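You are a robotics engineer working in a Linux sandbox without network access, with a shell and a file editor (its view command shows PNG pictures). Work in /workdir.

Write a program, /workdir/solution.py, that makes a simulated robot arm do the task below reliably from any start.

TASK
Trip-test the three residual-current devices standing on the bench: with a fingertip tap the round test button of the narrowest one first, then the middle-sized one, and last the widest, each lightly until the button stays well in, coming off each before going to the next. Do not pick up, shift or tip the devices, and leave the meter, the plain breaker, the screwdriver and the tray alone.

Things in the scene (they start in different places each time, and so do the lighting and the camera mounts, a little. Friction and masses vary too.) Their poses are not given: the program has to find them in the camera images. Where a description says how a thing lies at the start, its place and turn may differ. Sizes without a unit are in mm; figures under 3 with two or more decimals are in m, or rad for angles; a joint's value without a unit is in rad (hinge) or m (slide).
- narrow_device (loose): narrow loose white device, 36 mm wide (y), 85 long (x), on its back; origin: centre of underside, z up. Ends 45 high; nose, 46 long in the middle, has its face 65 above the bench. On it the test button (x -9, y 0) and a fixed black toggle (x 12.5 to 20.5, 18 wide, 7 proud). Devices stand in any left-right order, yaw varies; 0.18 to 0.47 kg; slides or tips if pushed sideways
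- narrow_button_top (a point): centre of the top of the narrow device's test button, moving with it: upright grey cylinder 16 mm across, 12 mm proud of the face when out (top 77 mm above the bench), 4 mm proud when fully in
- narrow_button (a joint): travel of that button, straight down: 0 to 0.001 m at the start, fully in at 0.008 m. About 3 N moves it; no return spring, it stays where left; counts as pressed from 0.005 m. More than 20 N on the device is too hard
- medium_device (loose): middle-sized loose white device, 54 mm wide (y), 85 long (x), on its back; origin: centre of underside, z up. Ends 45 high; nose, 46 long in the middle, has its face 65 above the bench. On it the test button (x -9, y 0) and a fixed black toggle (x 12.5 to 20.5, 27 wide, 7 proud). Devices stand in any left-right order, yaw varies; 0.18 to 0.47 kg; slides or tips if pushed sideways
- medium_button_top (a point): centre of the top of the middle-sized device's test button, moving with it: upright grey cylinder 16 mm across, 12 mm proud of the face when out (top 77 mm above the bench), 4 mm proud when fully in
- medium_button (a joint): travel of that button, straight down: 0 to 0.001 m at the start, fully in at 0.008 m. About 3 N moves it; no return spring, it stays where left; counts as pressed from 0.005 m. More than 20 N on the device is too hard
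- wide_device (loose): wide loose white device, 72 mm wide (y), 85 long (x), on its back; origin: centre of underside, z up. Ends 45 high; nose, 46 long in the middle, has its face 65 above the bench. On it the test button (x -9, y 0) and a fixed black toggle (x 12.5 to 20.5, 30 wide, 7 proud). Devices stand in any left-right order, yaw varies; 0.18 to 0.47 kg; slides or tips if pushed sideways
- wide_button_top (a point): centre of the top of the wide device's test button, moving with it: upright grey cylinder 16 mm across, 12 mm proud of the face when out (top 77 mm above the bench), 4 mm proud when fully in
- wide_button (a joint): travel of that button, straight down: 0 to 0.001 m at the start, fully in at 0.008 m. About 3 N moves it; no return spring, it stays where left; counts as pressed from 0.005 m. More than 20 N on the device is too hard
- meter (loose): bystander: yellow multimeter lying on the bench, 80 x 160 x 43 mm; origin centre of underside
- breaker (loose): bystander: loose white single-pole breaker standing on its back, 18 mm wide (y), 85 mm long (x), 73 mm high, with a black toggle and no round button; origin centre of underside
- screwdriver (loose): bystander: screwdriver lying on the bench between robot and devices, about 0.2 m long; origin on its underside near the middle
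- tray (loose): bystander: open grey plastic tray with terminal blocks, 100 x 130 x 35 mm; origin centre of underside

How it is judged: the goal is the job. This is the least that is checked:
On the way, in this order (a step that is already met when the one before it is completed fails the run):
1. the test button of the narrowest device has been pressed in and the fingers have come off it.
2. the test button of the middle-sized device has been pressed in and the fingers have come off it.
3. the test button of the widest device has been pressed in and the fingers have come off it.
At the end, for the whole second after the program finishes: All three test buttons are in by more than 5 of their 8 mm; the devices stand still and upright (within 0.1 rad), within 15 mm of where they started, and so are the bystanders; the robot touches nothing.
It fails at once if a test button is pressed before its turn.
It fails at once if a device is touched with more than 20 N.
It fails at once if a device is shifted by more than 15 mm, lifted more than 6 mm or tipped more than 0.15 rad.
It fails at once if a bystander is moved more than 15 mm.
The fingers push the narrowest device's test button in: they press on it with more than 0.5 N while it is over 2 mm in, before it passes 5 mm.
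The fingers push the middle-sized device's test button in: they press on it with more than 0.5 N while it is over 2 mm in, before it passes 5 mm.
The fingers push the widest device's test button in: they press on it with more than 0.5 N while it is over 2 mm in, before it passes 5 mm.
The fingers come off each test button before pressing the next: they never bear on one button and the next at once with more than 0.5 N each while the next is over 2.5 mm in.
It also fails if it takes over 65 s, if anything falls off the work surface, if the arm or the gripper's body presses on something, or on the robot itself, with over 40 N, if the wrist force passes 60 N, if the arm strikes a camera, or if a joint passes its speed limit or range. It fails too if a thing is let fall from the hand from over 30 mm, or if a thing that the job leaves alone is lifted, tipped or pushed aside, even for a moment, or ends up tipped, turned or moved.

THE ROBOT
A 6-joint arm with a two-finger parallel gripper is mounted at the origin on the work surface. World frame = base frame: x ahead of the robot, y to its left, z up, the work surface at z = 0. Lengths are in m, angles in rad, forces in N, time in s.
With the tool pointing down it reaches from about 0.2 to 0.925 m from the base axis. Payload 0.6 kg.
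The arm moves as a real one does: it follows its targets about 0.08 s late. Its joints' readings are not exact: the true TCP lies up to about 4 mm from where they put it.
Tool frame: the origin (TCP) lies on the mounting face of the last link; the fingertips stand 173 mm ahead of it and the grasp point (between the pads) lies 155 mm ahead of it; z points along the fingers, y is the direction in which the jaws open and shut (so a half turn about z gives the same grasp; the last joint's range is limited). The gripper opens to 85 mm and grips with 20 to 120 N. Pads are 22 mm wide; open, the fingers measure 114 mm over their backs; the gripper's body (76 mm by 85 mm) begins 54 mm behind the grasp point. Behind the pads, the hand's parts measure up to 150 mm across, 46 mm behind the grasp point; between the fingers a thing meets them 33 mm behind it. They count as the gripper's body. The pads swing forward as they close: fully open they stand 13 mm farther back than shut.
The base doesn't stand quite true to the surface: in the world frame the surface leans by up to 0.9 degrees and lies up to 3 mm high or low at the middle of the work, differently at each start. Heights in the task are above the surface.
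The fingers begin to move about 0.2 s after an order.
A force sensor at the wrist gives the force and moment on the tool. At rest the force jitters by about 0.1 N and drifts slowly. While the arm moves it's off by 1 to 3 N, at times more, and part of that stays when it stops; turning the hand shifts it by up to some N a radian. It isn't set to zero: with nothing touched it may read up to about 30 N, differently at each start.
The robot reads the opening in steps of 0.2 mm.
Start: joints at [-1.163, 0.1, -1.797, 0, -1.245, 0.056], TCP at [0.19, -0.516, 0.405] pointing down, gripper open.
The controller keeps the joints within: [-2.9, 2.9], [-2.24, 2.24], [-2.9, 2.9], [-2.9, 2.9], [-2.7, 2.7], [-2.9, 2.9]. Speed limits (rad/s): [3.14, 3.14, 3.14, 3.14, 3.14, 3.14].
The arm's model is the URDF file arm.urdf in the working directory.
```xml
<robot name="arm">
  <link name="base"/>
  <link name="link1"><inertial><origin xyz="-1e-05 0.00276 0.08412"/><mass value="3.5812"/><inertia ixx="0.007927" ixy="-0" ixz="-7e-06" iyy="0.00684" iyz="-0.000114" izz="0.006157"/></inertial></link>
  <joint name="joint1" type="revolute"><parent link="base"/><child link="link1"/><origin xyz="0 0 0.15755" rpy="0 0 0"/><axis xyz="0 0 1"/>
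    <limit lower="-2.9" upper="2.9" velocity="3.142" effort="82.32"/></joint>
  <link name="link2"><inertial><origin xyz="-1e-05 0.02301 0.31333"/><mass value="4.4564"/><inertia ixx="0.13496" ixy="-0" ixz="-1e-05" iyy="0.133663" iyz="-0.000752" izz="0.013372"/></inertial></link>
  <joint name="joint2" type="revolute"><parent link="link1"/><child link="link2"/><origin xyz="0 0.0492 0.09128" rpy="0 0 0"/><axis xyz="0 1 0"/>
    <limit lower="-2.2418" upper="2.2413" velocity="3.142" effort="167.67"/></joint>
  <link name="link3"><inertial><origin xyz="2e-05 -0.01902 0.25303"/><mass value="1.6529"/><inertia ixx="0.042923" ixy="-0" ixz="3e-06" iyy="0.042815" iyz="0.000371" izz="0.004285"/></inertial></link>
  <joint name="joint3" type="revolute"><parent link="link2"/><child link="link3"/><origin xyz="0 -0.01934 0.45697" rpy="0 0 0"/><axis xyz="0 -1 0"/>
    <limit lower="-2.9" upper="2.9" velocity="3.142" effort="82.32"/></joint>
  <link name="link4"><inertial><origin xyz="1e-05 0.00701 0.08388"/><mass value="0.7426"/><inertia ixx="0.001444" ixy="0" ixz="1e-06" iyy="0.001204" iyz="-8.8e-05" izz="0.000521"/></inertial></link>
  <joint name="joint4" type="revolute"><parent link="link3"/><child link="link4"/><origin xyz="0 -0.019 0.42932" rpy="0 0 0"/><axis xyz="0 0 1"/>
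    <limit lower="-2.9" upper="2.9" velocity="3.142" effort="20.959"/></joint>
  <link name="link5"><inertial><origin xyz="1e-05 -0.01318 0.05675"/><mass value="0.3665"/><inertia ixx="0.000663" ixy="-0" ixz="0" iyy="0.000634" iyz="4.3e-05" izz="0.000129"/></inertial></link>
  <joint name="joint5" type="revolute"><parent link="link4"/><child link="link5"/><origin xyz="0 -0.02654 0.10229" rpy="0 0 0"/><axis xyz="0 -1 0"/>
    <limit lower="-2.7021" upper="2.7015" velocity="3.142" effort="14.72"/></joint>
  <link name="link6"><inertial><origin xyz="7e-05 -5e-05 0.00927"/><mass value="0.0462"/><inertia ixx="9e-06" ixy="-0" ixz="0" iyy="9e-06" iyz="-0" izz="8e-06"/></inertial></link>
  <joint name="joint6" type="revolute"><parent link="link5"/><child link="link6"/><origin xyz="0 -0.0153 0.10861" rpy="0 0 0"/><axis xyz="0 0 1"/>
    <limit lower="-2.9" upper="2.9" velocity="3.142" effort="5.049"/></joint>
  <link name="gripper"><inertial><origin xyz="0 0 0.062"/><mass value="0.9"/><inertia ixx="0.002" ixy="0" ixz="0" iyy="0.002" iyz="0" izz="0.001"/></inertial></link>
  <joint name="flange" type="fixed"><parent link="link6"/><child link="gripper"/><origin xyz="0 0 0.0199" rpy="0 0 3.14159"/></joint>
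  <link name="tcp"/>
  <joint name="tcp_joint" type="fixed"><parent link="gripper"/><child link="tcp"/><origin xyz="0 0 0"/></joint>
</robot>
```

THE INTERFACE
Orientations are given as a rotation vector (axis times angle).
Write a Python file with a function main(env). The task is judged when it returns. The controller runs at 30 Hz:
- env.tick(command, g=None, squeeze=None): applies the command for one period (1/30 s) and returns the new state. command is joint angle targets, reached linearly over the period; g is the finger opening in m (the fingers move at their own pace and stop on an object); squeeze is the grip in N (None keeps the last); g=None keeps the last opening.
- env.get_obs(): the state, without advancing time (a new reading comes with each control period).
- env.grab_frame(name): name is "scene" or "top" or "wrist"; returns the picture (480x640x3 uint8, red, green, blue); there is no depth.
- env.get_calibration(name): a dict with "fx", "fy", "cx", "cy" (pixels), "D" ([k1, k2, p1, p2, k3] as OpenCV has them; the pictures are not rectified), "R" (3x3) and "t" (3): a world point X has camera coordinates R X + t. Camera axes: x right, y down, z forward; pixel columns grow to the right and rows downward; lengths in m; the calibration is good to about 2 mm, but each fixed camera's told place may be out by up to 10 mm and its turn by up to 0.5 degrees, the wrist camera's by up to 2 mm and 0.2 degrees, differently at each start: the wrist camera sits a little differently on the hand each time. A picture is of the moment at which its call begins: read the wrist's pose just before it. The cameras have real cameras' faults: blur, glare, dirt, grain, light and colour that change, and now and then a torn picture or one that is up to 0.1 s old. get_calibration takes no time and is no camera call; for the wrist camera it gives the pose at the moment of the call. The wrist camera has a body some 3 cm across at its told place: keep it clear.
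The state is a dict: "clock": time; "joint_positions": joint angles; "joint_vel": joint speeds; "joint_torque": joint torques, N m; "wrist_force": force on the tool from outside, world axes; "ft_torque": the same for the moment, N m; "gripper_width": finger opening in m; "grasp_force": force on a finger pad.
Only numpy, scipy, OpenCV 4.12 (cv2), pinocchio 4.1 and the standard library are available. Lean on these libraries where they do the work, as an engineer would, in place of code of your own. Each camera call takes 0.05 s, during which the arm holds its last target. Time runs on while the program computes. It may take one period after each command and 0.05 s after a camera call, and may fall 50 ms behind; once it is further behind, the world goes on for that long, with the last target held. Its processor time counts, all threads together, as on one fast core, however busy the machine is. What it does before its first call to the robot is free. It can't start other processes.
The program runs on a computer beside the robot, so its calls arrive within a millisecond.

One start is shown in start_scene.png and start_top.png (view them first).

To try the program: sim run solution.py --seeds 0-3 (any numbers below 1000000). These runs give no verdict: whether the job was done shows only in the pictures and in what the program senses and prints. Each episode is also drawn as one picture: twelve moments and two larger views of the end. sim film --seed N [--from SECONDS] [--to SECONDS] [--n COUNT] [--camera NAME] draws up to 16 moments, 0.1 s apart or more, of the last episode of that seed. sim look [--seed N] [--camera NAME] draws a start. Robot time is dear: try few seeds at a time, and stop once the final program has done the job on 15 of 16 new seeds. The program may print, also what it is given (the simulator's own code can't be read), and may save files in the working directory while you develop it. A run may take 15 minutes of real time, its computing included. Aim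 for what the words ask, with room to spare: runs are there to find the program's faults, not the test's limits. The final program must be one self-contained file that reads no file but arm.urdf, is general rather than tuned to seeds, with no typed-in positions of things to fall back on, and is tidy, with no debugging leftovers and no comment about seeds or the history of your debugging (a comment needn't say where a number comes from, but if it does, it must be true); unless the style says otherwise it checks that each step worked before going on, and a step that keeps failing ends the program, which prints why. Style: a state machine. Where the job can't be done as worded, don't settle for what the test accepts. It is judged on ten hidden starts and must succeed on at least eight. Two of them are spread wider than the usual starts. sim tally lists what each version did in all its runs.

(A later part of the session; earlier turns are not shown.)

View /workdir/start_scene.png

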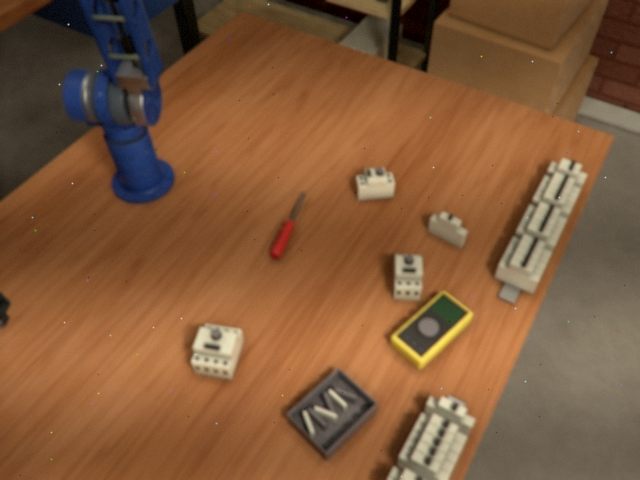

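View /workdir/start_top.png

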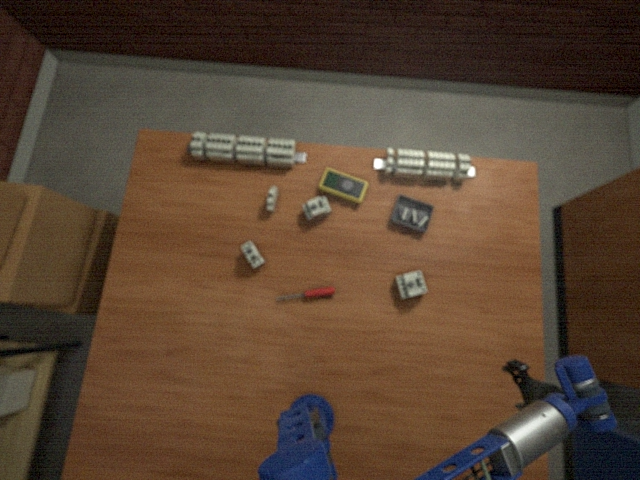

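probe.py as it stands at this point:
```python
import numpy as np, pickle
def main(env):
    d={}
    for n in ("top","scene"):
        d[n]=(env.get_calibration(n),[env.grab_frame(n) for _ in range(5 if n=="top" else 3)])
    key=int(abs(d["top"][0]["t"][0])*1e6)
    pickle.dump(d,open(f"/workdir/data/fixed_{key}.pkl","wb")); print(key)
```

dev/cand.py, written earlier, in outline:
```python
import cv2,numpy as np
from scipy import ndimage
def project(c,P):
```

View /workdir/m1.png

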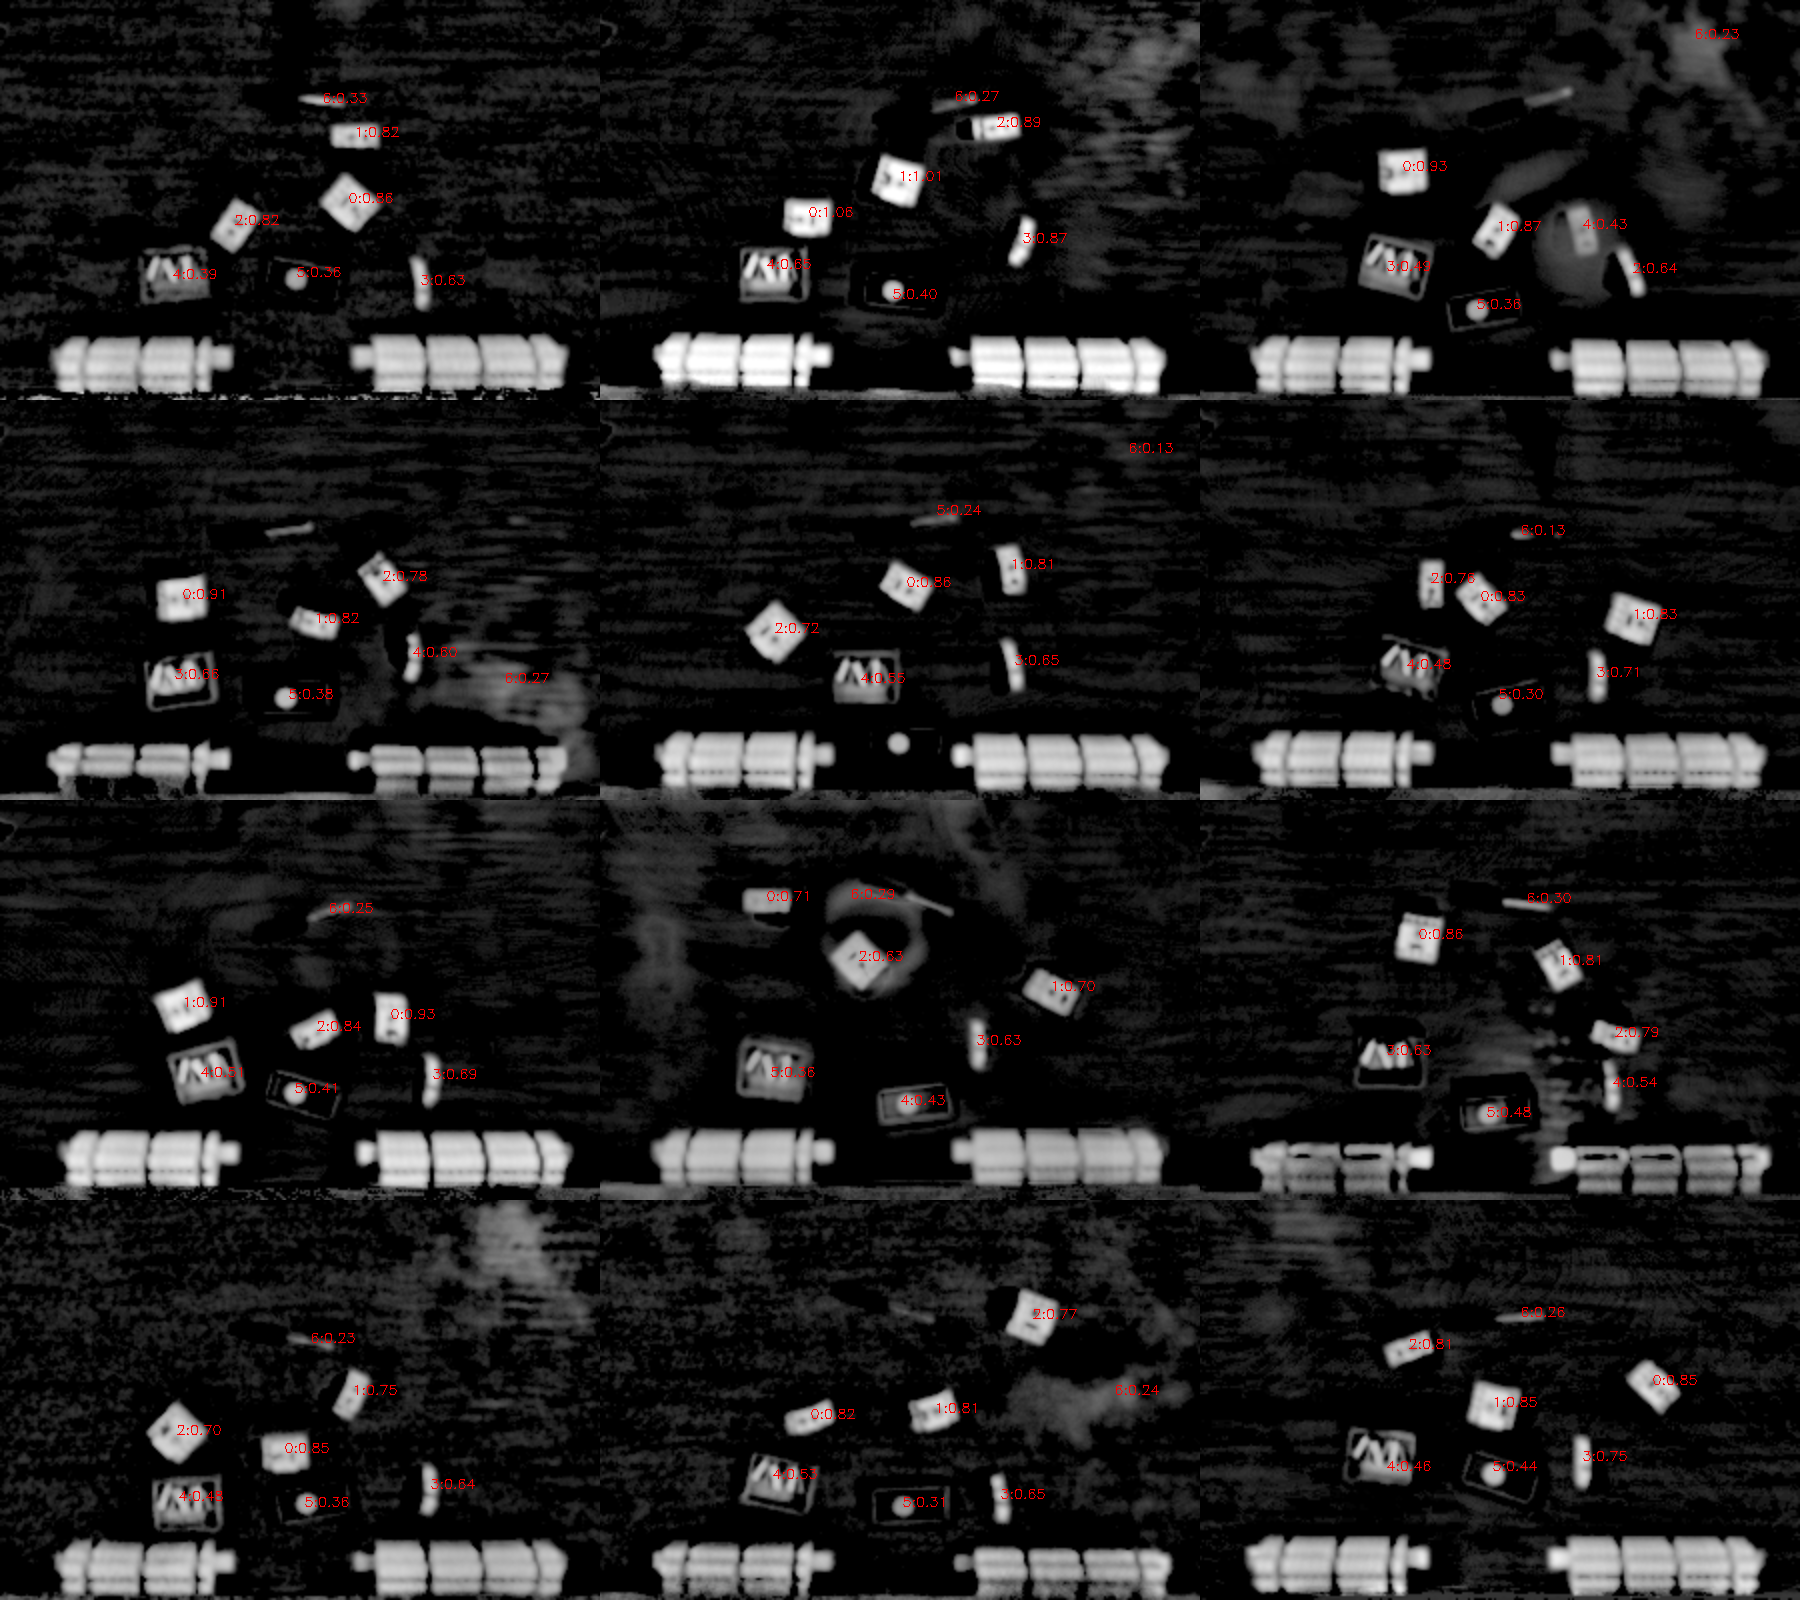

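```bash
cd /workdir; (cat dev/base.py dev/cand.py; cat <<'E'
import pickle
def main(env):
    a=Arm(env); c=env.get_calibration("top"); key=int(abs(c["t"][0])*1e6)
    C=cands(np.median([env.grab_frame("top") for _ in range(5)],0).astype(np.uint8),c)
    out=[]
    for n,(x,y,s) in enumerate(C[:5]):
        for v,tip in enumerate([[x-.04,y,.14],[x,y,.10]][:2 if n<3 else 1]):
            a.move(tip,0.,0.)
            cal=env.get_calibration("wrist"); T=a.fk(env.get_obs()["joint_positions"])
            out.append(dict(n=n,v=v,xy=(x,y),cal=cal,T=T.homogeneous,fr=[env.grab_frame("wrist") for _ in range(3)]))
            print(n,v,np.round(T.actInv(-cal['R'].T@cal['t']),5),np.round(T.act(np.array([0,0,.173]))-tip,4),np.round(a.obs['wrist_force'],2))
        if n<3: a.move([x,y,.14],0.)
    pickle.dump(out,open(f"/workdir/data/wrist_{key}.pkl","wb"))
E
) > probe.py; sim run probe.py --seeds 0,2,7,8
cat > dev/t4.py <<'E'
import glob,pickle,cv2,numpy as np
o=[]
for f in sorted(glob.glob('data/wrist*')):
    d=pickle.load(open(f,'rb'))
    o.append(np.hstack([e['fr'][0][60:420,200:440,::-1] for e in d]))
cv2.imwrite('m1.png',np.vstack(o)); cv2.imwrite('m2.png',np.hstack([e['fr'][0][...,::-1] for e in d[:2]]))
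E
python3 dev/t4.py
```

View /workdir/m1.png

View /workdir/m2.png

```text
seed 0: ran (13.04 s, 0.09 s of it while the program computed)
  peaks (forces smoothed over 0.04 s; joint_speed as a share of its limit): {'wrist_N': 4.2, 'joint_speed': 0.53}
  printed:
    0 0 [0.06768 0.00558 0.03059] [-0.0005 -0.0003 -0.0001] [  1.53   5.88 -10.9 ]
    0 1 [0.06768 0.00557 0.03059] [-0.0001 -0.0002 -0.    ] [  1.55   5.72 -10.78]
    1 0 [0.06768 0.00558 0.0306 ] [-0.0003 -0.0001 -0.0006] [  1.66   5.62 -11.08]
    1 1 [0.06768 0.00558 0.03058] [-0.0001 -0.0004 -0.0001] [  1.39   5.55 -10.69]
    2 0 [0.06768 0.00558 0.0306 ] [-0.     -0.0007 -0.0003] [  2.06   5.36 -10.87]
    2 1 [0.06768 0.00558 0.03059] [ 0.0002 -0.0008 -0.0002] [  1.44   5.37 -10.62]
    3 0 [0.06768 0.00557 0.03059] [ 0.0003  0.0016 -0.0007] [  1.48   6.34 -10.86]
    4 0 [0.06768 0.00558 0.03059] [ 0.0002 -0.0004  0.0002] [  1.51   5.94 -10.73]
seed 2: ran (13.14 s, 0.09 s of it while the program computed)
  peaks (forces smoothed over 0.04 s; joint_speed as a share of its limit): {'wrist_N': 4.57, 'joint_speed': 0.53}
  printed:
    0 0 [0.06768 0.00558 0.03059] [-0.0003 -0.0007  0.0003] [-0.19 -2.2  -9.43]
    0 1 [0.06768 0.00558 0.03058] [-0.0002 -0.0001 -0.0002] [-0.47 -1.95 -9.5 ]
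    1 0 [0.06768 0.00558 0.03059] [-0.0001 -0.0003 -0.0002] [-0.46 -2.06 -9.14]
    1 1 [0.06767 0.00558 0.03059] [ 0.     -0.0006 -0.0001] [-0.71 -1.78 -9.06]
    2 0 [0.06768 0.00557 0.03059] [ 0.0002 -0.     -0.0002] [-0.28 -2.16 -9.24]
    2 1 [0.06768 0.00558 0.03059] [ 0.0002 -0.0005 -0.0001] [-0.09 -2.21 -9.34]
    3 0 [0.06768 0.00559 0.03058] [-0.0004  0.0005  0.0006] [-0.37 -1.87 -9.39]
    4 0 [0.06768 0.00558 0.03059] [ 0.0005  0.0018 -0.0001] [-0.31 -1.99 -9.5 ]
seed 7: ran (13.22 s, 0.07 s of it while the program computed)
  peaks (forces smoothed over 0.04 s; joint_speed as a share of its limit): {'wrist_N': 4.3, 'joint_speed': 0.53}
  printed:
    0 0 [0.06768 0.00558 0.03059] [ 0.0001 -0.0003  0.0004] [ 1.15 -6.01  0.85]
    0 1 [0.06768 0.00558 0.03059] [-0.0001 -0.0001 -0.    ] [ 0.87 -5.67  0.73]
    1 0 [0.06768 0.00558 0.03059] [ 0.     -0.0002 -0.0003] [ 1.12 -5.67  0.69]
    1 1 [0.06768 0.00558 0.03059] [-0.0001 -0.0006 -0.0001] [ 1.02 -5.65  0.31]
    2 0 [0.06768 0.00558 0.03059] [-0.0005  0.0001  0.    ] [ 1.34 -5.65  0.72]
    2 1 [0.06768 0.00558 0.03059] [ 0.     -0.0005 -0.0002] [ 1.11 -5.83  0.83]
    3 0 [0.06768 0.00558 0.03058] [ 0.0004  0.0013 -0.0003] [ 1.35 -5.53  0.94]
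    4 0 [0.06768 0.00558 0.03059] [ 0.     -0.001   0.0001] [ 0.97 -6.02  0.24]
seed 8: ran (14.07 s, 0.08 s of it while the program computed)
  peaks (forces smoothed over 0.04 s; joint_speed as a share of its limit): {'wrist_N': 4.71, 'joint_speed': 0.53}
  printed:
    0 0 [0.06767 0.00558 0.03059] [ 0.0003 -0.0003  0.0002] [1.42 0.16 5.5 ]
    0 1 [0.06768 0.00559 0.03059] [ 0.0001 -0.0006 -0.0002] [1.41 0.56 5.55]
    1 0 [0.06767 0.00558 0.03059] [-0.0001  0.0005 -0.    ] [1.44 0.47 5.5 ]
    1 1 [0.06767 0.00557 0.03059] [-0.      0.0001 -0.0001] [1.41 0.7  5.56]
    2 0 [0.06768 0.00558 0.03058] [ 0.0003  0.     -0.0001] [1.23 0.69 5.31]
    2 1 [0.06768 0.00558 0.03059] [ 0.0001  0.0004 -0.0001] [0.92 0.81 5.45]
    3 0 [0.06768 0.00558 0.03059] [ 0.     -0.0012 -0.0001] [1.65 0.25 5.42]
    4 0 [0.06767 0.00558 0.03059] [-0.0001  0.0007  0.0004] [1.35 0.58 5.34]
seed 0 drawn, picture: /workdir/pics/film_17_0.png
seed 2 drawn, picture: /workdir/pics/film_17_2.png
seed 7 drawn, picture: /workdir/pics/film_17_7.png
seed 8 drawn, picture: /workdir/pics/film_17_8.png
4 run
```

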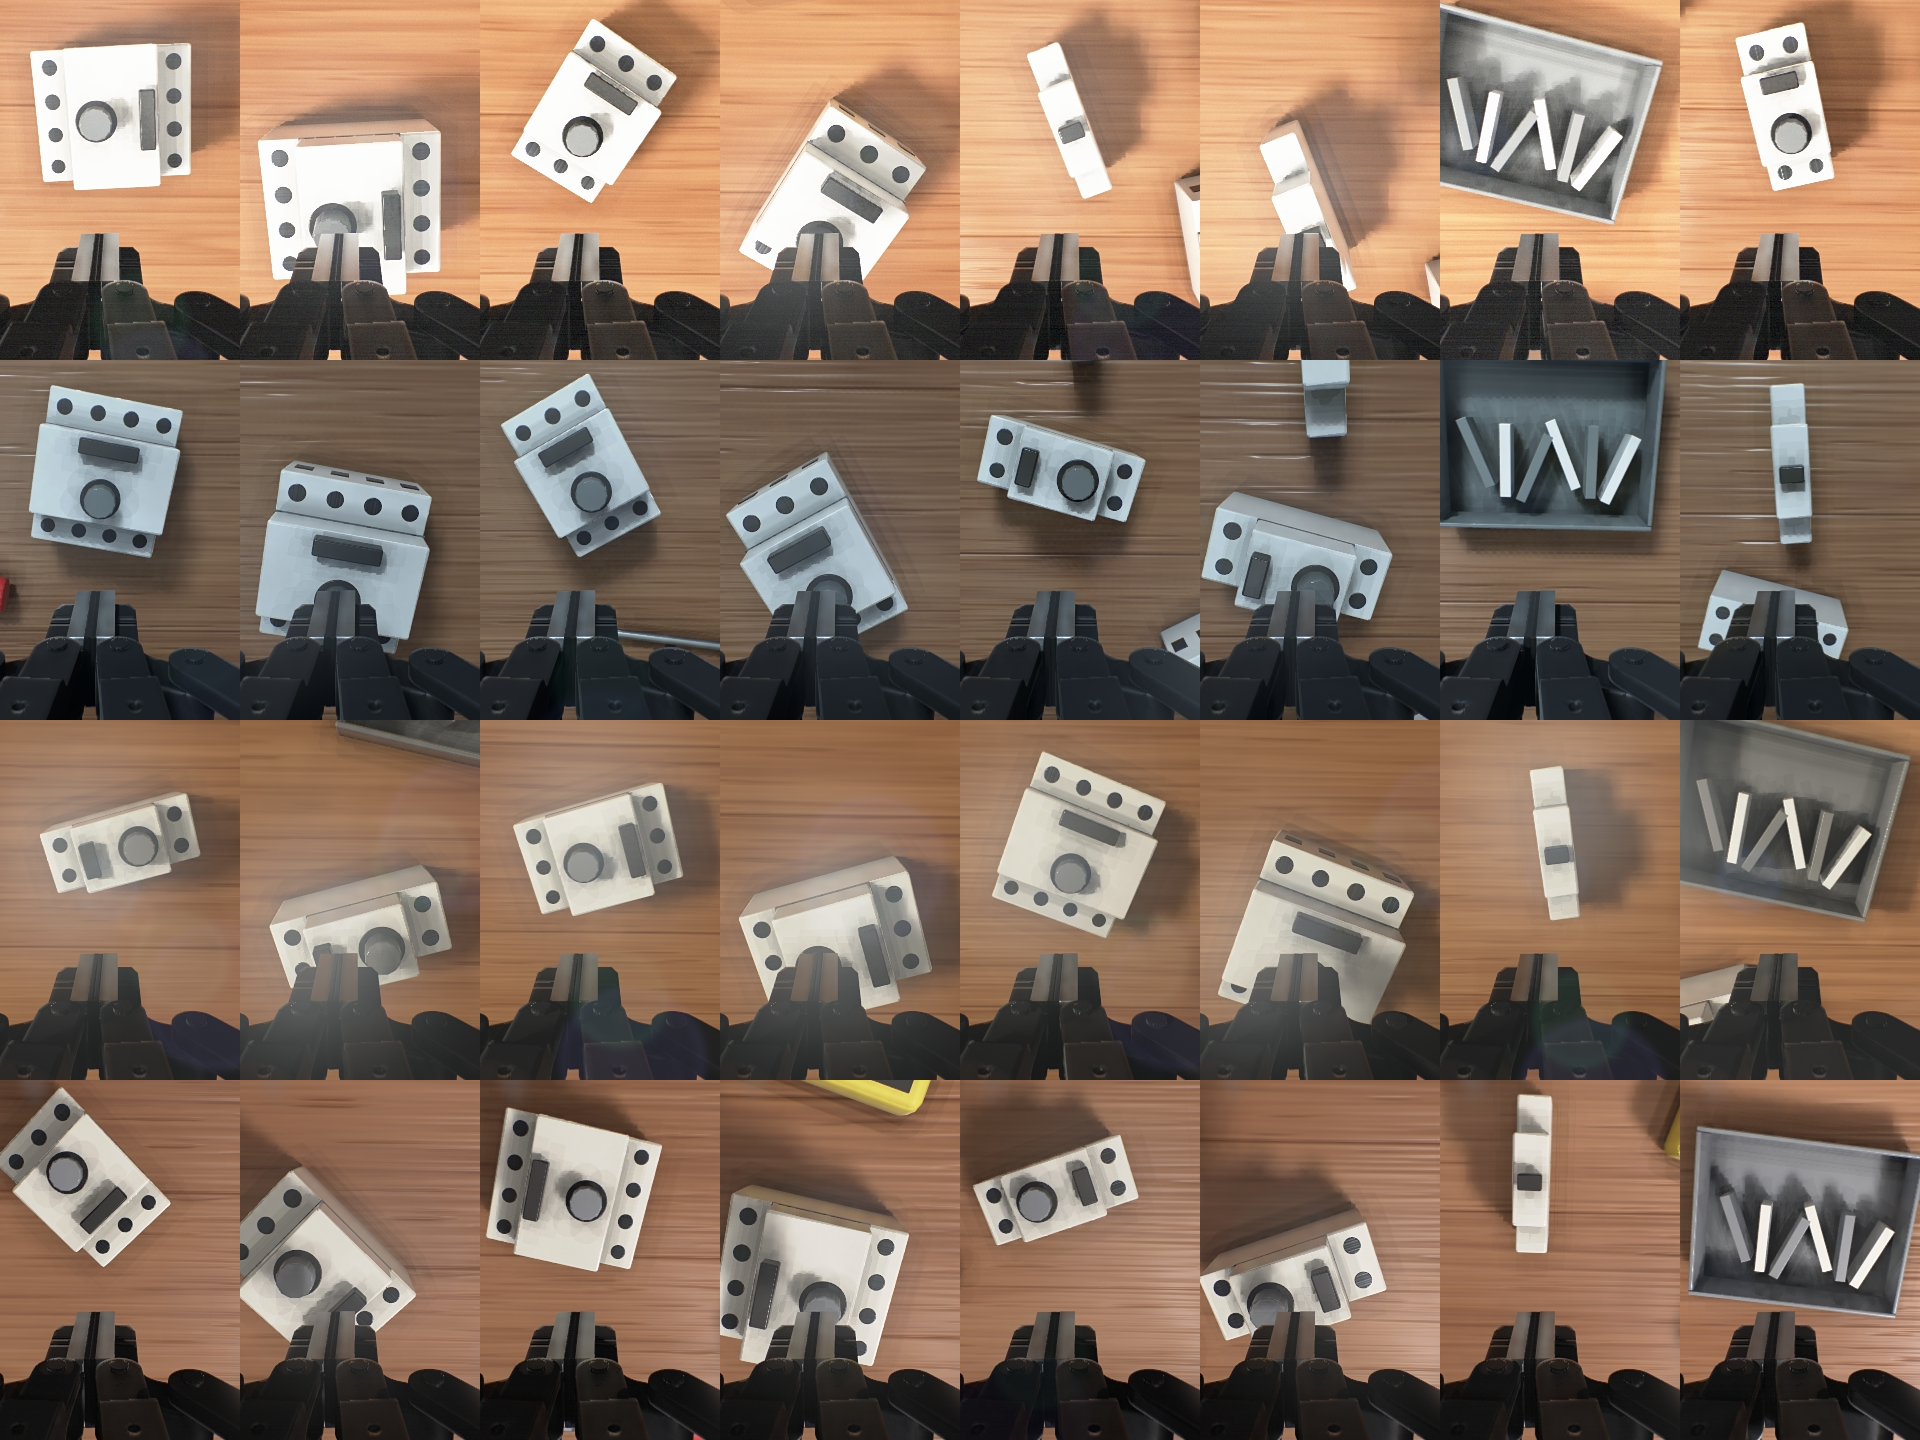

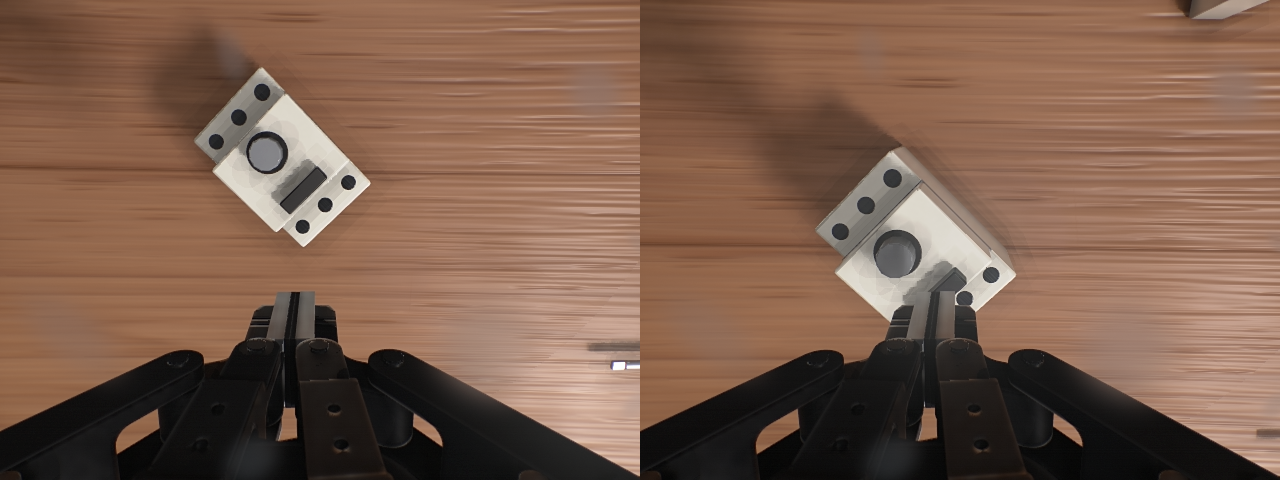

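```bash
cd /workdir; cat > dev/t5.py <<'E'
import sys,glob,pickle; sys.path.insert(0,'dev')
from cand import *
o=[]
d=pickle.load(open('data/wrist_7244.pkl','rb'))+pickle.load(open('data/wrist_26543.pkl','rb'))
for e in [d[2],d[4],d[8]]:
  for z in (.045,.065):
    g=np.arange(-.06,.06,.0002); X,Y=np.meshgrid(e['xy'][0]+g,e['xy'][1]+g)
    im=cv2.remap(e['fr'][0],project(e['cal'],np.stack([X,Y,X*0+z],-1)),None,cv2.INTER_CUBIC)
    for k in range(0,600,50): im[k,::4]=(255,0,0); im[::4,k]=(255,0,0)
    o.append(im[...,::-1])
cv2.imwrite('m1.png',np.vstack([np.hstack(o[::2]),np.hstack(o[1::2])]))
E
python3 dev/t5.py
```

View /workdir/m1.png

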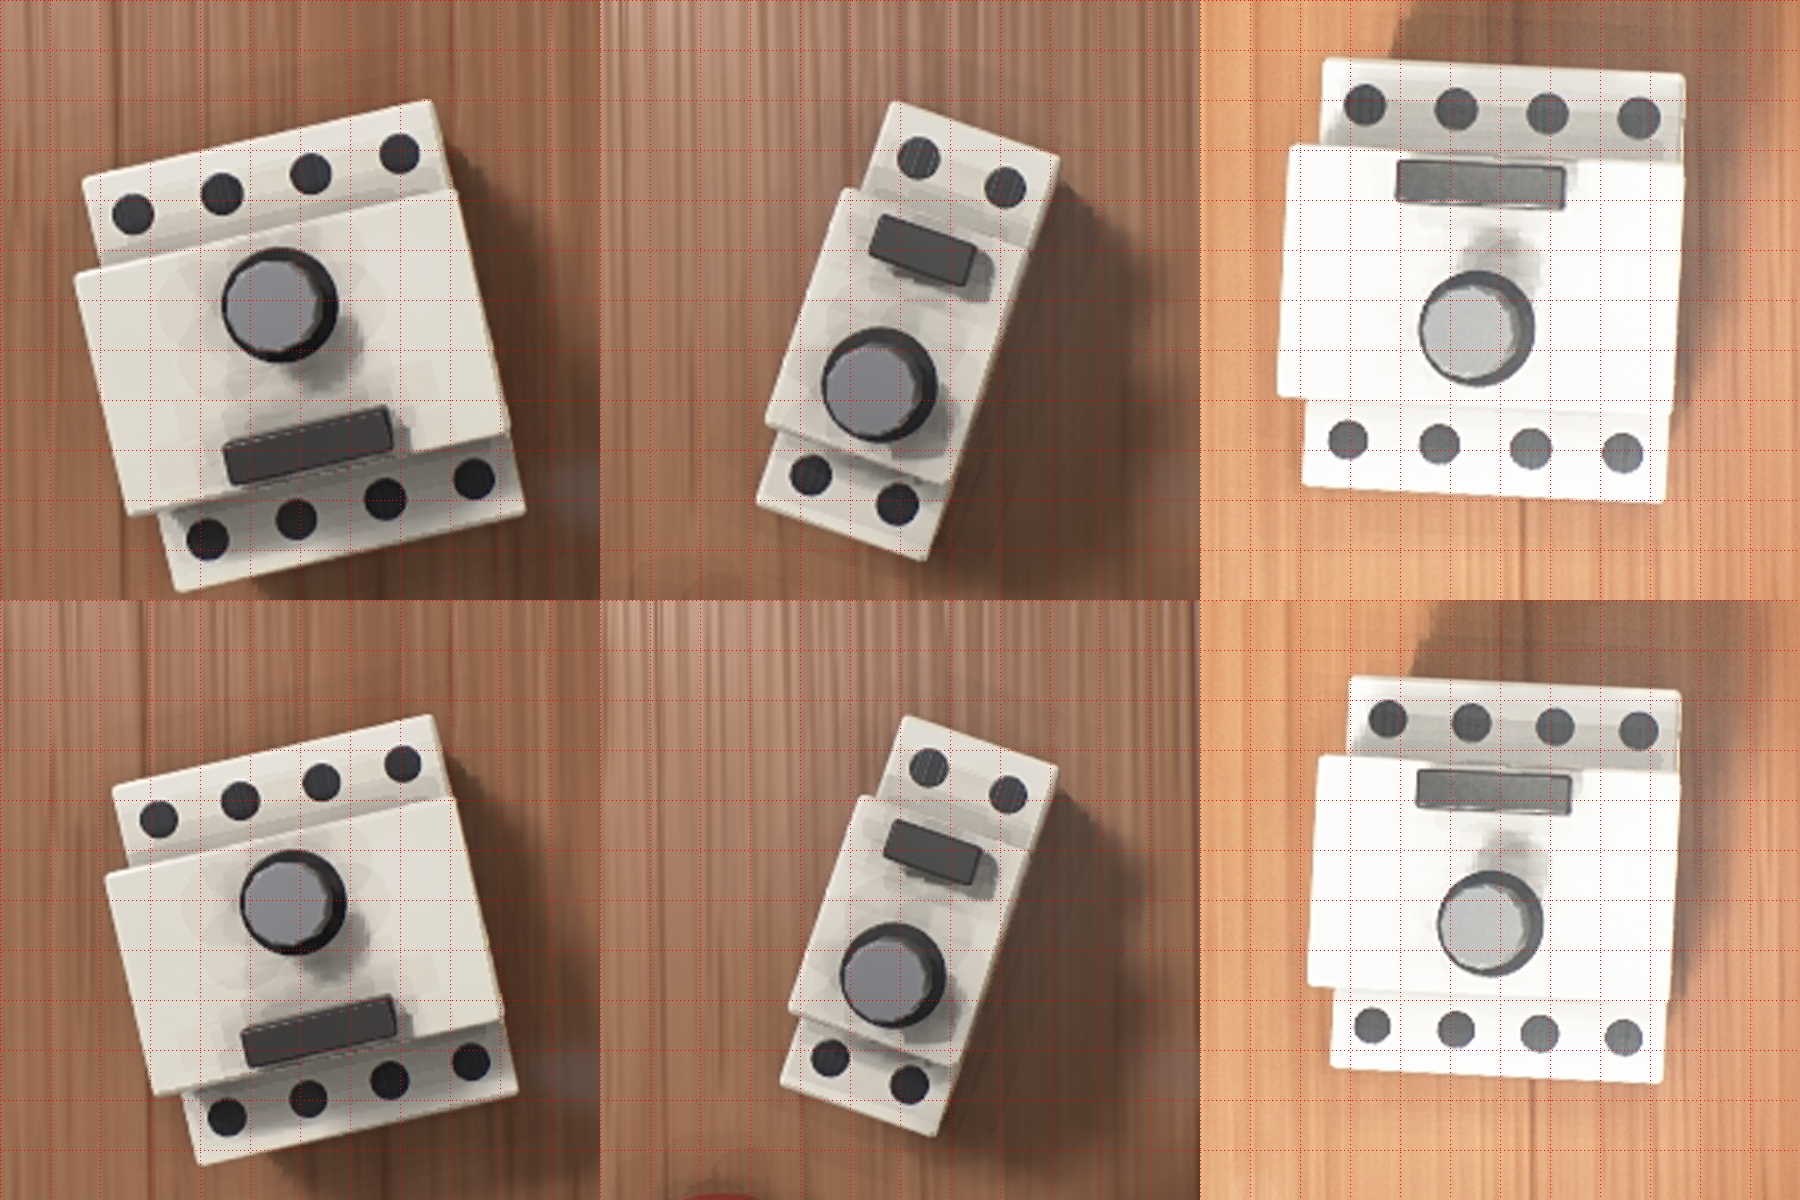

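```bash
cd /workdir; cat > solution.py <<'E'
"""Trip-test three residual-current devices, narrowest first.

The top camera proposes places where something white stands. The wrist camera
looks straight down on them, and a drawing of each device is fitted to its
picture, which gives the device's kind and pose. The shut fingertips then push
each button down until the wrist force shows that it has met its stop.

SURVEY -> INSPECT (until all are found) -> AIM -> PRESS -> RELEASE -> CHECK
                                            ^---- next device, or retry ---'
"""
from dataclasses import dataclass
from enum import Enum, auto

import cv2
import numpy as np
import pinocchio as pin
from scipy import ndimage, optimize
from scipy.spatial.transform import Rotation

# Devices, in the order in which they are tested: name -> (width, toggle width).
KINDS = {"narrow": (0.036, 0.018), "medium": (0.054, 0.027), "wide": (0.072, 0.030)}
LENGTH, NOSE_LENGTH = 0.085, 0.046
END_Z, FACE_Z, TOGGLE_Z, BUTTON_Z = 0.045, 0.065, 0.072, 0.077
BUTTON_X, BUTTON_RADIUS, COLLAR_RADIUS, STROKE = -0.009, 0.008, 0.0105, 0.008
TOGGLE_X, TOGGLE_LENGTH = 0.0165, 0.008
SCREW_X, SCREW_RADIUS, SCREW_PITCH = 0.033, 0.004, 0.018

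# Arm.
PERIOD = 1 / 30
FINGER_LENGTH = 0.173
JOINT_SPEED = 1.6
TIP_SPEED = 0.5
TRAVEL_Z = 0.14          # fingertip height for moving about and for looking
REACH = (0.28, 0.82)     # distances from the base axis at which devices are sought
TIME_LIMIT = 61.0

# Vision.
LOOK_BACK = 0.055        # fingertips stand this far short of the thing looked at
LOOK_HEIGHT = 0.28       # rough camera height at the looking pose
COARSE, FINE = 0.0015, 0.0007    # cell sizes of the wrist camera's plan views
MAX_SPOTS = 8
MIN_MATCH = 0.55
SAME_PLACE = 0.03

# Pressing.
HOVER = 0.010            # gap above the button at which the force is zeroed
PRESS_SPEED = 0.006
TOUCH_FORCE = 1.5
STOP_FORCE = 7.0
SIDE_FORCE = 5.0
MIN_TRAVEL = 0.006
ATTEMPTS = 3


class Failure(Exception):
    """The job cannot go on; the message says why."""


# ---------------------------------------------------------------- vision

@dataclass
class View:
    """A picture with the calibration that it was taken with."""
    image: np.ndarray
    calibration: dict

    @property
    def eye(self):
        return -self.calibration["R"].T @ self.calibration["t"]

    def plan(self, x, y, z):
        """The picture resampled at the points (x, y) of the level plane at height z."""
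        c = self.calibration
        points = np.stack([x, y, np.full_like(x, z)], -1) @ c["R"].T + c["t"]
        matrix = np.array([[c["fx"], 0, c["cx"]], [0, c["fy"], c["cy"]], [0, 0, 1]])
        pixels, _ = cv2.projectPoints(points.reshape(-1, 3), np.zeros(3), np.zeros(3),
                                      matrix, c["D"])
        pixels = pixels.reshape(*x.shape, 2).astype(np.float32)
        return cv2.remap(self.image, pixels, None, cv2.INTER_LINEAR,
                         borderMode=cv2.BORDER_REPLICATE)


@dataclass
class Device:
    kind: str
    pose: np.ndarray     # x, y, z of the centre of the underside, and yaw
    match: float

    @property
    def button(self):
        """Centre of the button's top when it is fully out."""
        yaw = self.pose[3]
        return self.pose[:3] + [BUTTON_X * np.cos(yaw), BUTTON_X * np.sin(yaw), BUTTON_Z]


def take_view(env, camera, frames):
    """Median of several frames, against grain and torn or stale pictures."""
    calibration = env.get_calibration(camera)
    stack = [env.grab_frame(camera) for _ in range(frames)]
    return View(np.sort(stack, axis=0)[frames // 2], calibration)


def grid(centre, half, cell):
    steps = np.arange(-round(half / cell), round(half / cell) + 1) * cell
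    return np.meshgrid(centre[0] + steps, centre[1] + steps, indexing="ij")


def turned(x, y, yaw):
    """Coordinates in a frame turned by yaw."""
    return x * np.cos(yaw) + y * np.sin(yaw), y * np.cos(yaw) - x * np.sin(yaw)


def box_distance(u, v, length, width):
    return np.maximum(abs(u) - length / 2, abs(v) - width / 2)


def white_spots(view):
    """Places where a white thing of a device's size stands, the likeliest first."""
    cell = 0.004
    x, y = np.meshgrid(np.arange(0.1, 0.95, cell), np.arange(-0.65, 0.65, cell), indexing="ij")
    plan = view.plan(x, y, (END_Z + FACE_Z) / 2)
    bench = cv2.medianBlur(plan, 51).astype(np.float32) + 5
    ratio = (cv2.GaussianBlur(plan, (0, 0), 0.7).astype(np.float32) + 5) / bench
    # Light and shade scale red and blue alike; white things gain more blue than red.
    blue_gain = (ratio[..., 2] - ratio[..., 0].clip(0.9)).clip(0)
    white = np.sqrt(blue_gain / (bench[..., 0] / bench[..., 2] - 0.9).clip(0.15))

    score = np.zeros_like(white)
    for width, _ in KINDS.values():
        for yaw in np.radians(np.arange(0, 180, 15)):
            edge = box_distance(*turned(*grid((0, 0), 0.068, cell), yaw), LENGTH, width)
            inside, around = edge < 0, (edge > 0.006) & (edge < 0.018)
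            kernel = inside / inside.sum() - around / around.sum()
            score = np.maximum(score, cv2.filter2D(white, -1, kernel))
    radius = np.hypot(x, y)
    peaks = (score == ndimage.maximum_filter(score, 17)) & (score > 0)
    peaks &= (radius > REACH[0]) & (radius < REACH[1])
    order = np.argsort(-score[peaks])[:MAX_SPOTS]
    return list(np.column_stack([x[peaks], y[peaks]])[order])


def draw_device(kind, pose, eye, x, y, cell):
    """Brightness of a device seen from eye, on a plan at the nominal height of its face."""
    width, toggle_width = KINDS[kind]
    ray_u, ray_v = turned(x - eye[0], y - eye[1], pose[3])
    eye_u, eye_v = turned(eye[0] - pose[0], eye[1] - pose[1], pose[3])
    picture = np.full(x.shape, 0.4)

    def level(z):
        scale = (eye[2] - pose[2] - z) / (eye[2] - FACE_Z)
        return eye_u + ray_u * scale, eye_v + ray_v * scale

    def paint(distance, shade):
        picture[:] += (0.5 - distance / (1.5 * cell)).clip(0, 1) * (shade - picture)

    u, v = level(END_Z)
    paint(box_distance(u, v, LENGTH, width), 0.9)
    across = (v.clip(-width / 2, width / 2) + width / 2) % SCREW_PITCH - SCREW_PITCH / 2
    paint(np.hypot(abs(u) - SCREW_X, across) - SCREW_RADIUS, 0.2)
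    u, v = level(FACE_Z)
    paint(box_distance(u, v, NOSE_LENGTH, width), 1.0)
    paint(np.hypot(u - BUTTON_X, v) - COLLAR_RADIUS, 0.2)
    u, v = level(TOGGLE_Z)
    paint(box_distance(u - TOGGLE_X, v, TOGGLE_LENGTH, toggle_width), 0.3)
    u, v = level(BUTTON_Z)
    paint(np.hypot(u - BUTTON_X, v) - BUTTON_RADIUS, 0.55)
    return picture


def detail(picture, cell):
    """Edges and small marks, with slow changes of light and of contrast taken out."""
    def blur(a, size):
        return cv2.GaussianBlur(a, (0, 0), size / cell)

    picture = picture.astype(np.float32)
    band = blur(picture, 0.7 * cell) - blur(picture, 0.003)
    power = blur(band * band, 0.006)
    return band / np.sqrt(power + power.mean() + 1e-9)


def standardised(values):
    values = values - values.mean()
    return values / (np.linalg.norm(values) + 1e-9)


class Recogniser:
    """Finds the device near a given place in a wrist picture."""

    def __init__(self):
        x, y = grid((0, 0), 0.06, COARSE)
        self.templates = []
        for kind in KINDS:
            for yaw in np.radians(np.arange(0, 360, 8)):
                drawing = draw_device(kind, (0, 0, 0, yaw), (0, 0, LOOK_HEIGHT), x, y, COARSE)
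                self.templates.append((kind, yaw, standardised(detail(drawing, COARSE))))

    def find(self, view, place):
        """The best-fitting device; its match tells whether to believe it."""
        x, y = grid(place, 0.095, COARSE)
        seen = detail(view.plan(x, y, FACE_Z)[..., 2], COARSE)
        guesses = []
        for kind, yaw, template in self.templates:
            _, score, _, corner = cv2.minMaxLoc(cv2.matchTemplate(seen, template, cv2.TM_CCORR))
            at = (corner[1] + len(template) // 2, corner[0] + len(template) // 2)
            guesses.append((score, kind, (x[at], y[at], 0.0, yaw)))
        _, kind, pose = max(guesses)
        return self.refine(view, kind, np.array(pose))

    @staticmethod
    def refine(view, kind, guess):
        x, y = grid(guess, 0.062, FINE)
        u, v = turned(x - guess[0], y - guess[1], guess[3])
        region = box_distance(u, v, LENGTH, KINDS[kind][0]) < 0.005
        seen = standardised(detail(view.plan(x, y, FACE_Z)[..., 2], FINE)[region])
        unit = np.array([0.001, 0.001, 0.003, 0.03])

        def misfit(step):
            drawing = draw_device(kind, guess + step * unit, view.eye, x, y, FINE)
            return standardised(detail(drawing, FINE)[region]) - seen

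        def jacobian(step):
            return optimize.approx_fprime(step, misfit, 0.1)

        fit = optimize.least_squares(misfit, np.zeros(4), jacobian, bounds=(-6, 6),
                                     ftol=1e-3, max_nfev=12)
        # For unit vectors, one minus half the squared distance is their correlation.
        return Device(kind, guess + fit.x * unit, 1 - fit.cost)


# ---------------------------------------------------------------- arm

class Arm:
    """Moves the shut fingertips, with the hand pointing down and the camera on its far side."""
    DOWN = Rotation.from_euler("x", np.pi).as_matrix()

    def __init__(self, env):
        self.model = pin.buildModelFromUrdf("arm.urdf")
        self.data = self.model.createData()
        self.tcp = self.model.getFrameId("tcp")
        self.env = env
        self.state = env.get_obs()
        self.target = np.array(self.state["joint_positions"])

    def hand(self, joints):
        pin.framesForwardKinematics(self.model, self.data, joints)
        return self.data.oMf[self.tcp]

    def tip_at(self, joints):
        return self.hand(joints).act(np.array([0, 0, FINGER_LENGTH]))

    @property
    def tip(self):
        return self.tip_at(np.array(self.state["joint_positions"]))

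    @property
    def force(self):
        return np.array(self.state["wrist_force"])

    def joints_for(self, tip):
        goal = pin.SE3(self.DOWN, np.add(tip, [0, 0, FINGER_LENGTH]))
        joints = self.target.copy()
        for _ in range(60):
            error = pin.log6(self.hand(joints).actInv(goal)).vector
            if np.linalg.norm(error) < 1e-6 and np.all(abs(joints) < self.model.upperPositionLimit):
                return joints
            jacobian = pin.computeFrameJacobian(self.model, self.data, joints, self.tcp)
            step = np.linalg.lstsq(jacobian, error, rcond=1e-4)[0]
            joints += step / max(1, abs(step).max() / 0.3)
        raise Failure(f"the arm cannot reach {np.round(tip, 3)}")

    def command(self, joints):
        self.target = joints
        self.state = self.env.tick(joints, g=0.0)

    def hold(self, seconds):
        """Stand still; returns the mean wrist force."""
        forces = []
        for _ in range(round(seconds / PERIOD)):
            self.command(self.target)
            forces.append(self.force)
        return np.mean(forces, axis=0)

    def move(self, tip, straight=False):
        """Smooth move: along a straight line, or else straight in joint space."""
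        start, end = self.target, self.joints_for(tip)
        origin = self.tip_at(start)
        at_top_speed = max(abs(end - start).max() / JOINT_SPEED,
                           np.linalg.norm(tip - origin) / TIP_SPEED)
        ticks = int(max(1.5 * at_top_speed, 0.6) / PERIOD)
        for t in np.arange(1, ticks + 1) / ticks:
            s = t * t * (3 - 2 * t)
            self.command(self.joints_for(origin + s * (tip - origin)) if straight
                         else start + s * (end - start))

    def rise(self):
        self.move(np.append(self.tip_at(self.target)[:2], TRAVEL_Z), straight=True)


# ---------------------------------------------------------------- the job

class State(Enum):
    SURVEY = auto()
    INSPECT = auto()
    AIM = auto()
    PRESS = auto()
    RELEASE = auto()
    CHECK = auto()
    DONE = auto()


class TripTest:
    def __init__(self, env):
        self.recogniser = Recogniser()
        self.env = env
        self.arm = Arm(env)
        self.cameras = ["top", "scene"]
        self.spots = []
        self.devices = {}
        self.to_test = list(KINDS)
        self.attempts = 0

    def run(self):
        steps = {State.SURVEY: self.survey, State.INSPECT: self.inspect, State.AIM: self.aim,
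                 State.PRESS: self.press, State.RELEASE: self.release, State.CHECK: self.check}
        state = State.SURVEY
        while state is not State.DONE:
            if self.arm.state["clock"] > TIME_LIMIT:
                raise Failure(f"out of time at {state.name}")
            state = steps[state]()
E
cat > dev/t6.py <<'E'
import sys,glob,pickle,time; sys.path.insert(0,'.')
from solution import *
cv2.setNumThreads(1)
np.set_printoptions(precision=4,suppress=True)
t=time.process_time();r=Recogniser();print(time.process_time()-t)
for f in sorted(glob.glob('data/wrist*')):
    for e in pickle.load(open(f,'rb')):
        if e['v']: continue
        v=View(np.sort(e['fr'],axis=0)[1],e['cal'])
        t=time.process_time(); d=r.find(v,e['xy']); t=time.process_time()-t
        alt=[round(r.refine(v,k,d.pose*[1,1,0,1]+[0,0,0,fl]).match,2) for k in KINDS for fl in (0,np.pi)]
        print(f[11:],e['n'],d.kind,d.pose,d.pose[:2]-e['xy'],round(d.match,3),np.array(alt),round(t,2))
for f in sorted(glob.glob('data/fixed*')):
    d=pickle.load(open(f,'rb'));S=[]
    for n in ('top','scene'):
        c,fr=d[n]; t=time.process_time(); S.append(np.array(white_spots(View(np.sort(fr,axis=0)[len(fr)//2],c)))); t=time.process_time()-t
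    D=np.linalg.norm(S[0][:5,None]-S[1][None],axis=2)
    print(f,round(t,2),D.argmin(1),D.min(1).round(3),S[0][:5,0].round(2))
E
OMP_NUM_THREADS=1 python3 dev/t6.py
```

```text
0.06893732399999997
26543.pkl 0 wide [ 0.489  -0.1999  0.0024  4.7629] [-0.001  -0.0039] 0.944 [0.63 0.41 0.36 0.14 0.94 0.74] 0.22
26543.pkl 1 medium [ 0.6088 -0.0113  0.0045  5.7106] [-0.0012 -0.0033] 0.943 [0.37 0.14 0.94 0.7  0.31 0.1 ] 0.2
26543.pkl 2 narrow [0.6924 0.253  0.0031 3.5108] [-0.0016 -0.011 ] 0.312 [0.33 0.32 0.08 0.07 0.05 0.03] 0.29
26543.pkl 3 narrow [ 0.6853 -0.2585 -0.0018  6.0502] [-0.0047 -0.0305] 0.264 [ 0.26  0.28 -0.01  0.01  0.06  0.08] 0.29
26543.pkl 4 narrow [0.6083 0.1649 0.0067 3.363 ] [0.0023 0.0009] 0.723 [0.72 0.94 0.09 0.28 0.28 0.46] 0.25
59027.pkl 0 wide [ 0.4249 -0.1625 -0.0015  2.9582] [-0.0011  0.0015] 0.708 [0.38 0.57 0.16 0.34 0.71 0.89] 0.24
59027.pkl 1 medium [0.48   0.1181 0.0022 3.6463] [0.002  0.0021] 0.678 [0.16 0.31 0.68 0.87 0.1  0.26] 0.21
59027.pkl 2 narrow [0.6239 0.2312 0.0065 1.2935] [0.0019 0.0032] 0.868 [0.87 0.7  0.24 0.1  0.4  0.27] 0.22
59027.pkl 3 narrow [ 0.6513 -0.2435  0.0078  1.55  ] [-0.0067 -0.0155] 0.276 [0.25 0.19 0.24 0.16 0.21 0.13] 0.28
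59027.pkl 4 wide [0.7343 0.2514 0.0012 4.7263] [0.0123 0.0274] 0.124 [0.09 0.07 0.08 0.07 0.14 0.12] 0.31
68416.pkl 0 narrow [ 0.5794 -0.1881 -0.0014  1.8351] [-0.0066 -0.0081] 0.835 [0.84 0.65 0.23 0.09 0.42 0.27] 0.28
68416.pkl 1 medium [0.5638 0.0617 0.0003 4.9884] [-0.0102 -0.0063] 0.864 [0.34 0.15 0.87 0.65 0.28 0.1 ] 0.28
68416.pkl 2 wide [0.3761 0.2599 0.0012 2.7716] [-0.0099 -0.0041] 0.733 [0.39 0.6  0.14 0.35 0.73 0.91] 0.29
68416.pkl 3 narrow [0.7432 0.1863 0.0049 0.1321] [-0.0028 -0.0137] 0.236 [ 0.23  0.2   0.02 -0.   -0.01 -0.02] 0.29
68416.pkl 4 wide [ 0.7196 -0.2703  0.0041  4.5004] [ 0.0136 -0.0143] 0.293 [0.2  0.16 0.24 0.22 0.29 0.28] 0.28
7244.pkl 0 medium [0.5247 0.3168 0.0002 3.9168] [0.0067 0.0128] 0.918 [0.35 0.15 0.92 0.69 0.29 0.08] 0.17
7244.pkl 1 wide [ 0.5627 -0.0071  0.0006  1.345 ] [0.0007 0.0089] 0.915 [0.61 0.42 0.36 0.16 0.92 0.73] 0.21
7244.pkl 2 narrow [ 0.4475 -0.1782  0.0014  5.0391] [0.0015 0.0058] 0.916 [0.92 0.72 0.27 0.09 0.45 0.28] 0.17
7244.pkl 3 wide [ 0.6765  0.1458 -0.0005  3.0895] [ 0.0065 -0.0182] 0.272 [ 0.13  0.12  0.03 -0.01  0.27  0.23] 0.23
7244.pkl 4 medium [ 0.6824 -0.2041 -0.0085  6.1398] [-0.0076  0.0239] 0.202 [0.2  0.16 0.25 0.21 0.05 0.01] 0.3
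data/fixed_15466.pkl 0.16 [1 2 0 3 4] [0.011 0.004 0.009 0.006 0.023] [0.56 0.42 0.6  0.72 0.7 ]
data/fixed_2587.pkl 0.16 [0 2 3 6 4] [0.016 0.006 0.014 0.004 0.029] [0.58 0.51 0.4  0.63 0.68]
data/fixed_26543.pkl 0.16 [1 0 5 2 3] [0.02  0.    0.013 0.009 0.016] [0.49 0.61 0.69 0.69 0.6 ]
data/fixed_31317.pkl 0.17 [0 1 2 4 3] [0.011 0.013 0.009 0.027 0.013] [0.54 0.6  0.51 0.7  0.66]
data/fixed_36007.pkl 0.18 [0 2 1 4 3] [0.009 0.02  0.012 0.02  0.013] [0.52 0.49 0.61 0.68 0.71]
data/fixed_4041.pkl 0.17 [0 3 2 1 4] [0.006 0.011 0.    0.014 0.02 ] [0.55 0.58 0.52 0.7  0.68]
data/fixed_47944.pkl 0.16 [1 0 2 4 3] [0.023 0.031 0.028 0.031 0.051] [0.58 0.56 0.61 0.71 0.7 ]
data/fixed_5671.pkl 0.17 [3 2 1 0 5] [0.027 0.024 0.012 0.03  0.009] [0.53 0.35 0.47 0.64 0.76]
data/fixed_59027.pkl 0.18 [1 2 0 4 3] [0.006 0.02  0.006 0.014 0.018] [0.42 0.48 0.62 0.66 0.72]
data/fixed_61405.pkl 0.16 [2 1 0 5 3] [0.014 0.004 0.013 0.009 0.023] [0.65 0.54 0.62 0.73 0.75]
data/fixed_68416.pkl 0.15 [0 1 2 3 4] [0.006 0.013 0.011 0.018 0.02 ] [0.58 0.57 0.38 0.74 0.7 ]
data/fixed_7244.pkl 0.15 [3 1 2 0 4] [0.023 0.02  0.023 0.034 0.045] [0.52 0.56 0.44 0.67 0.69]
```

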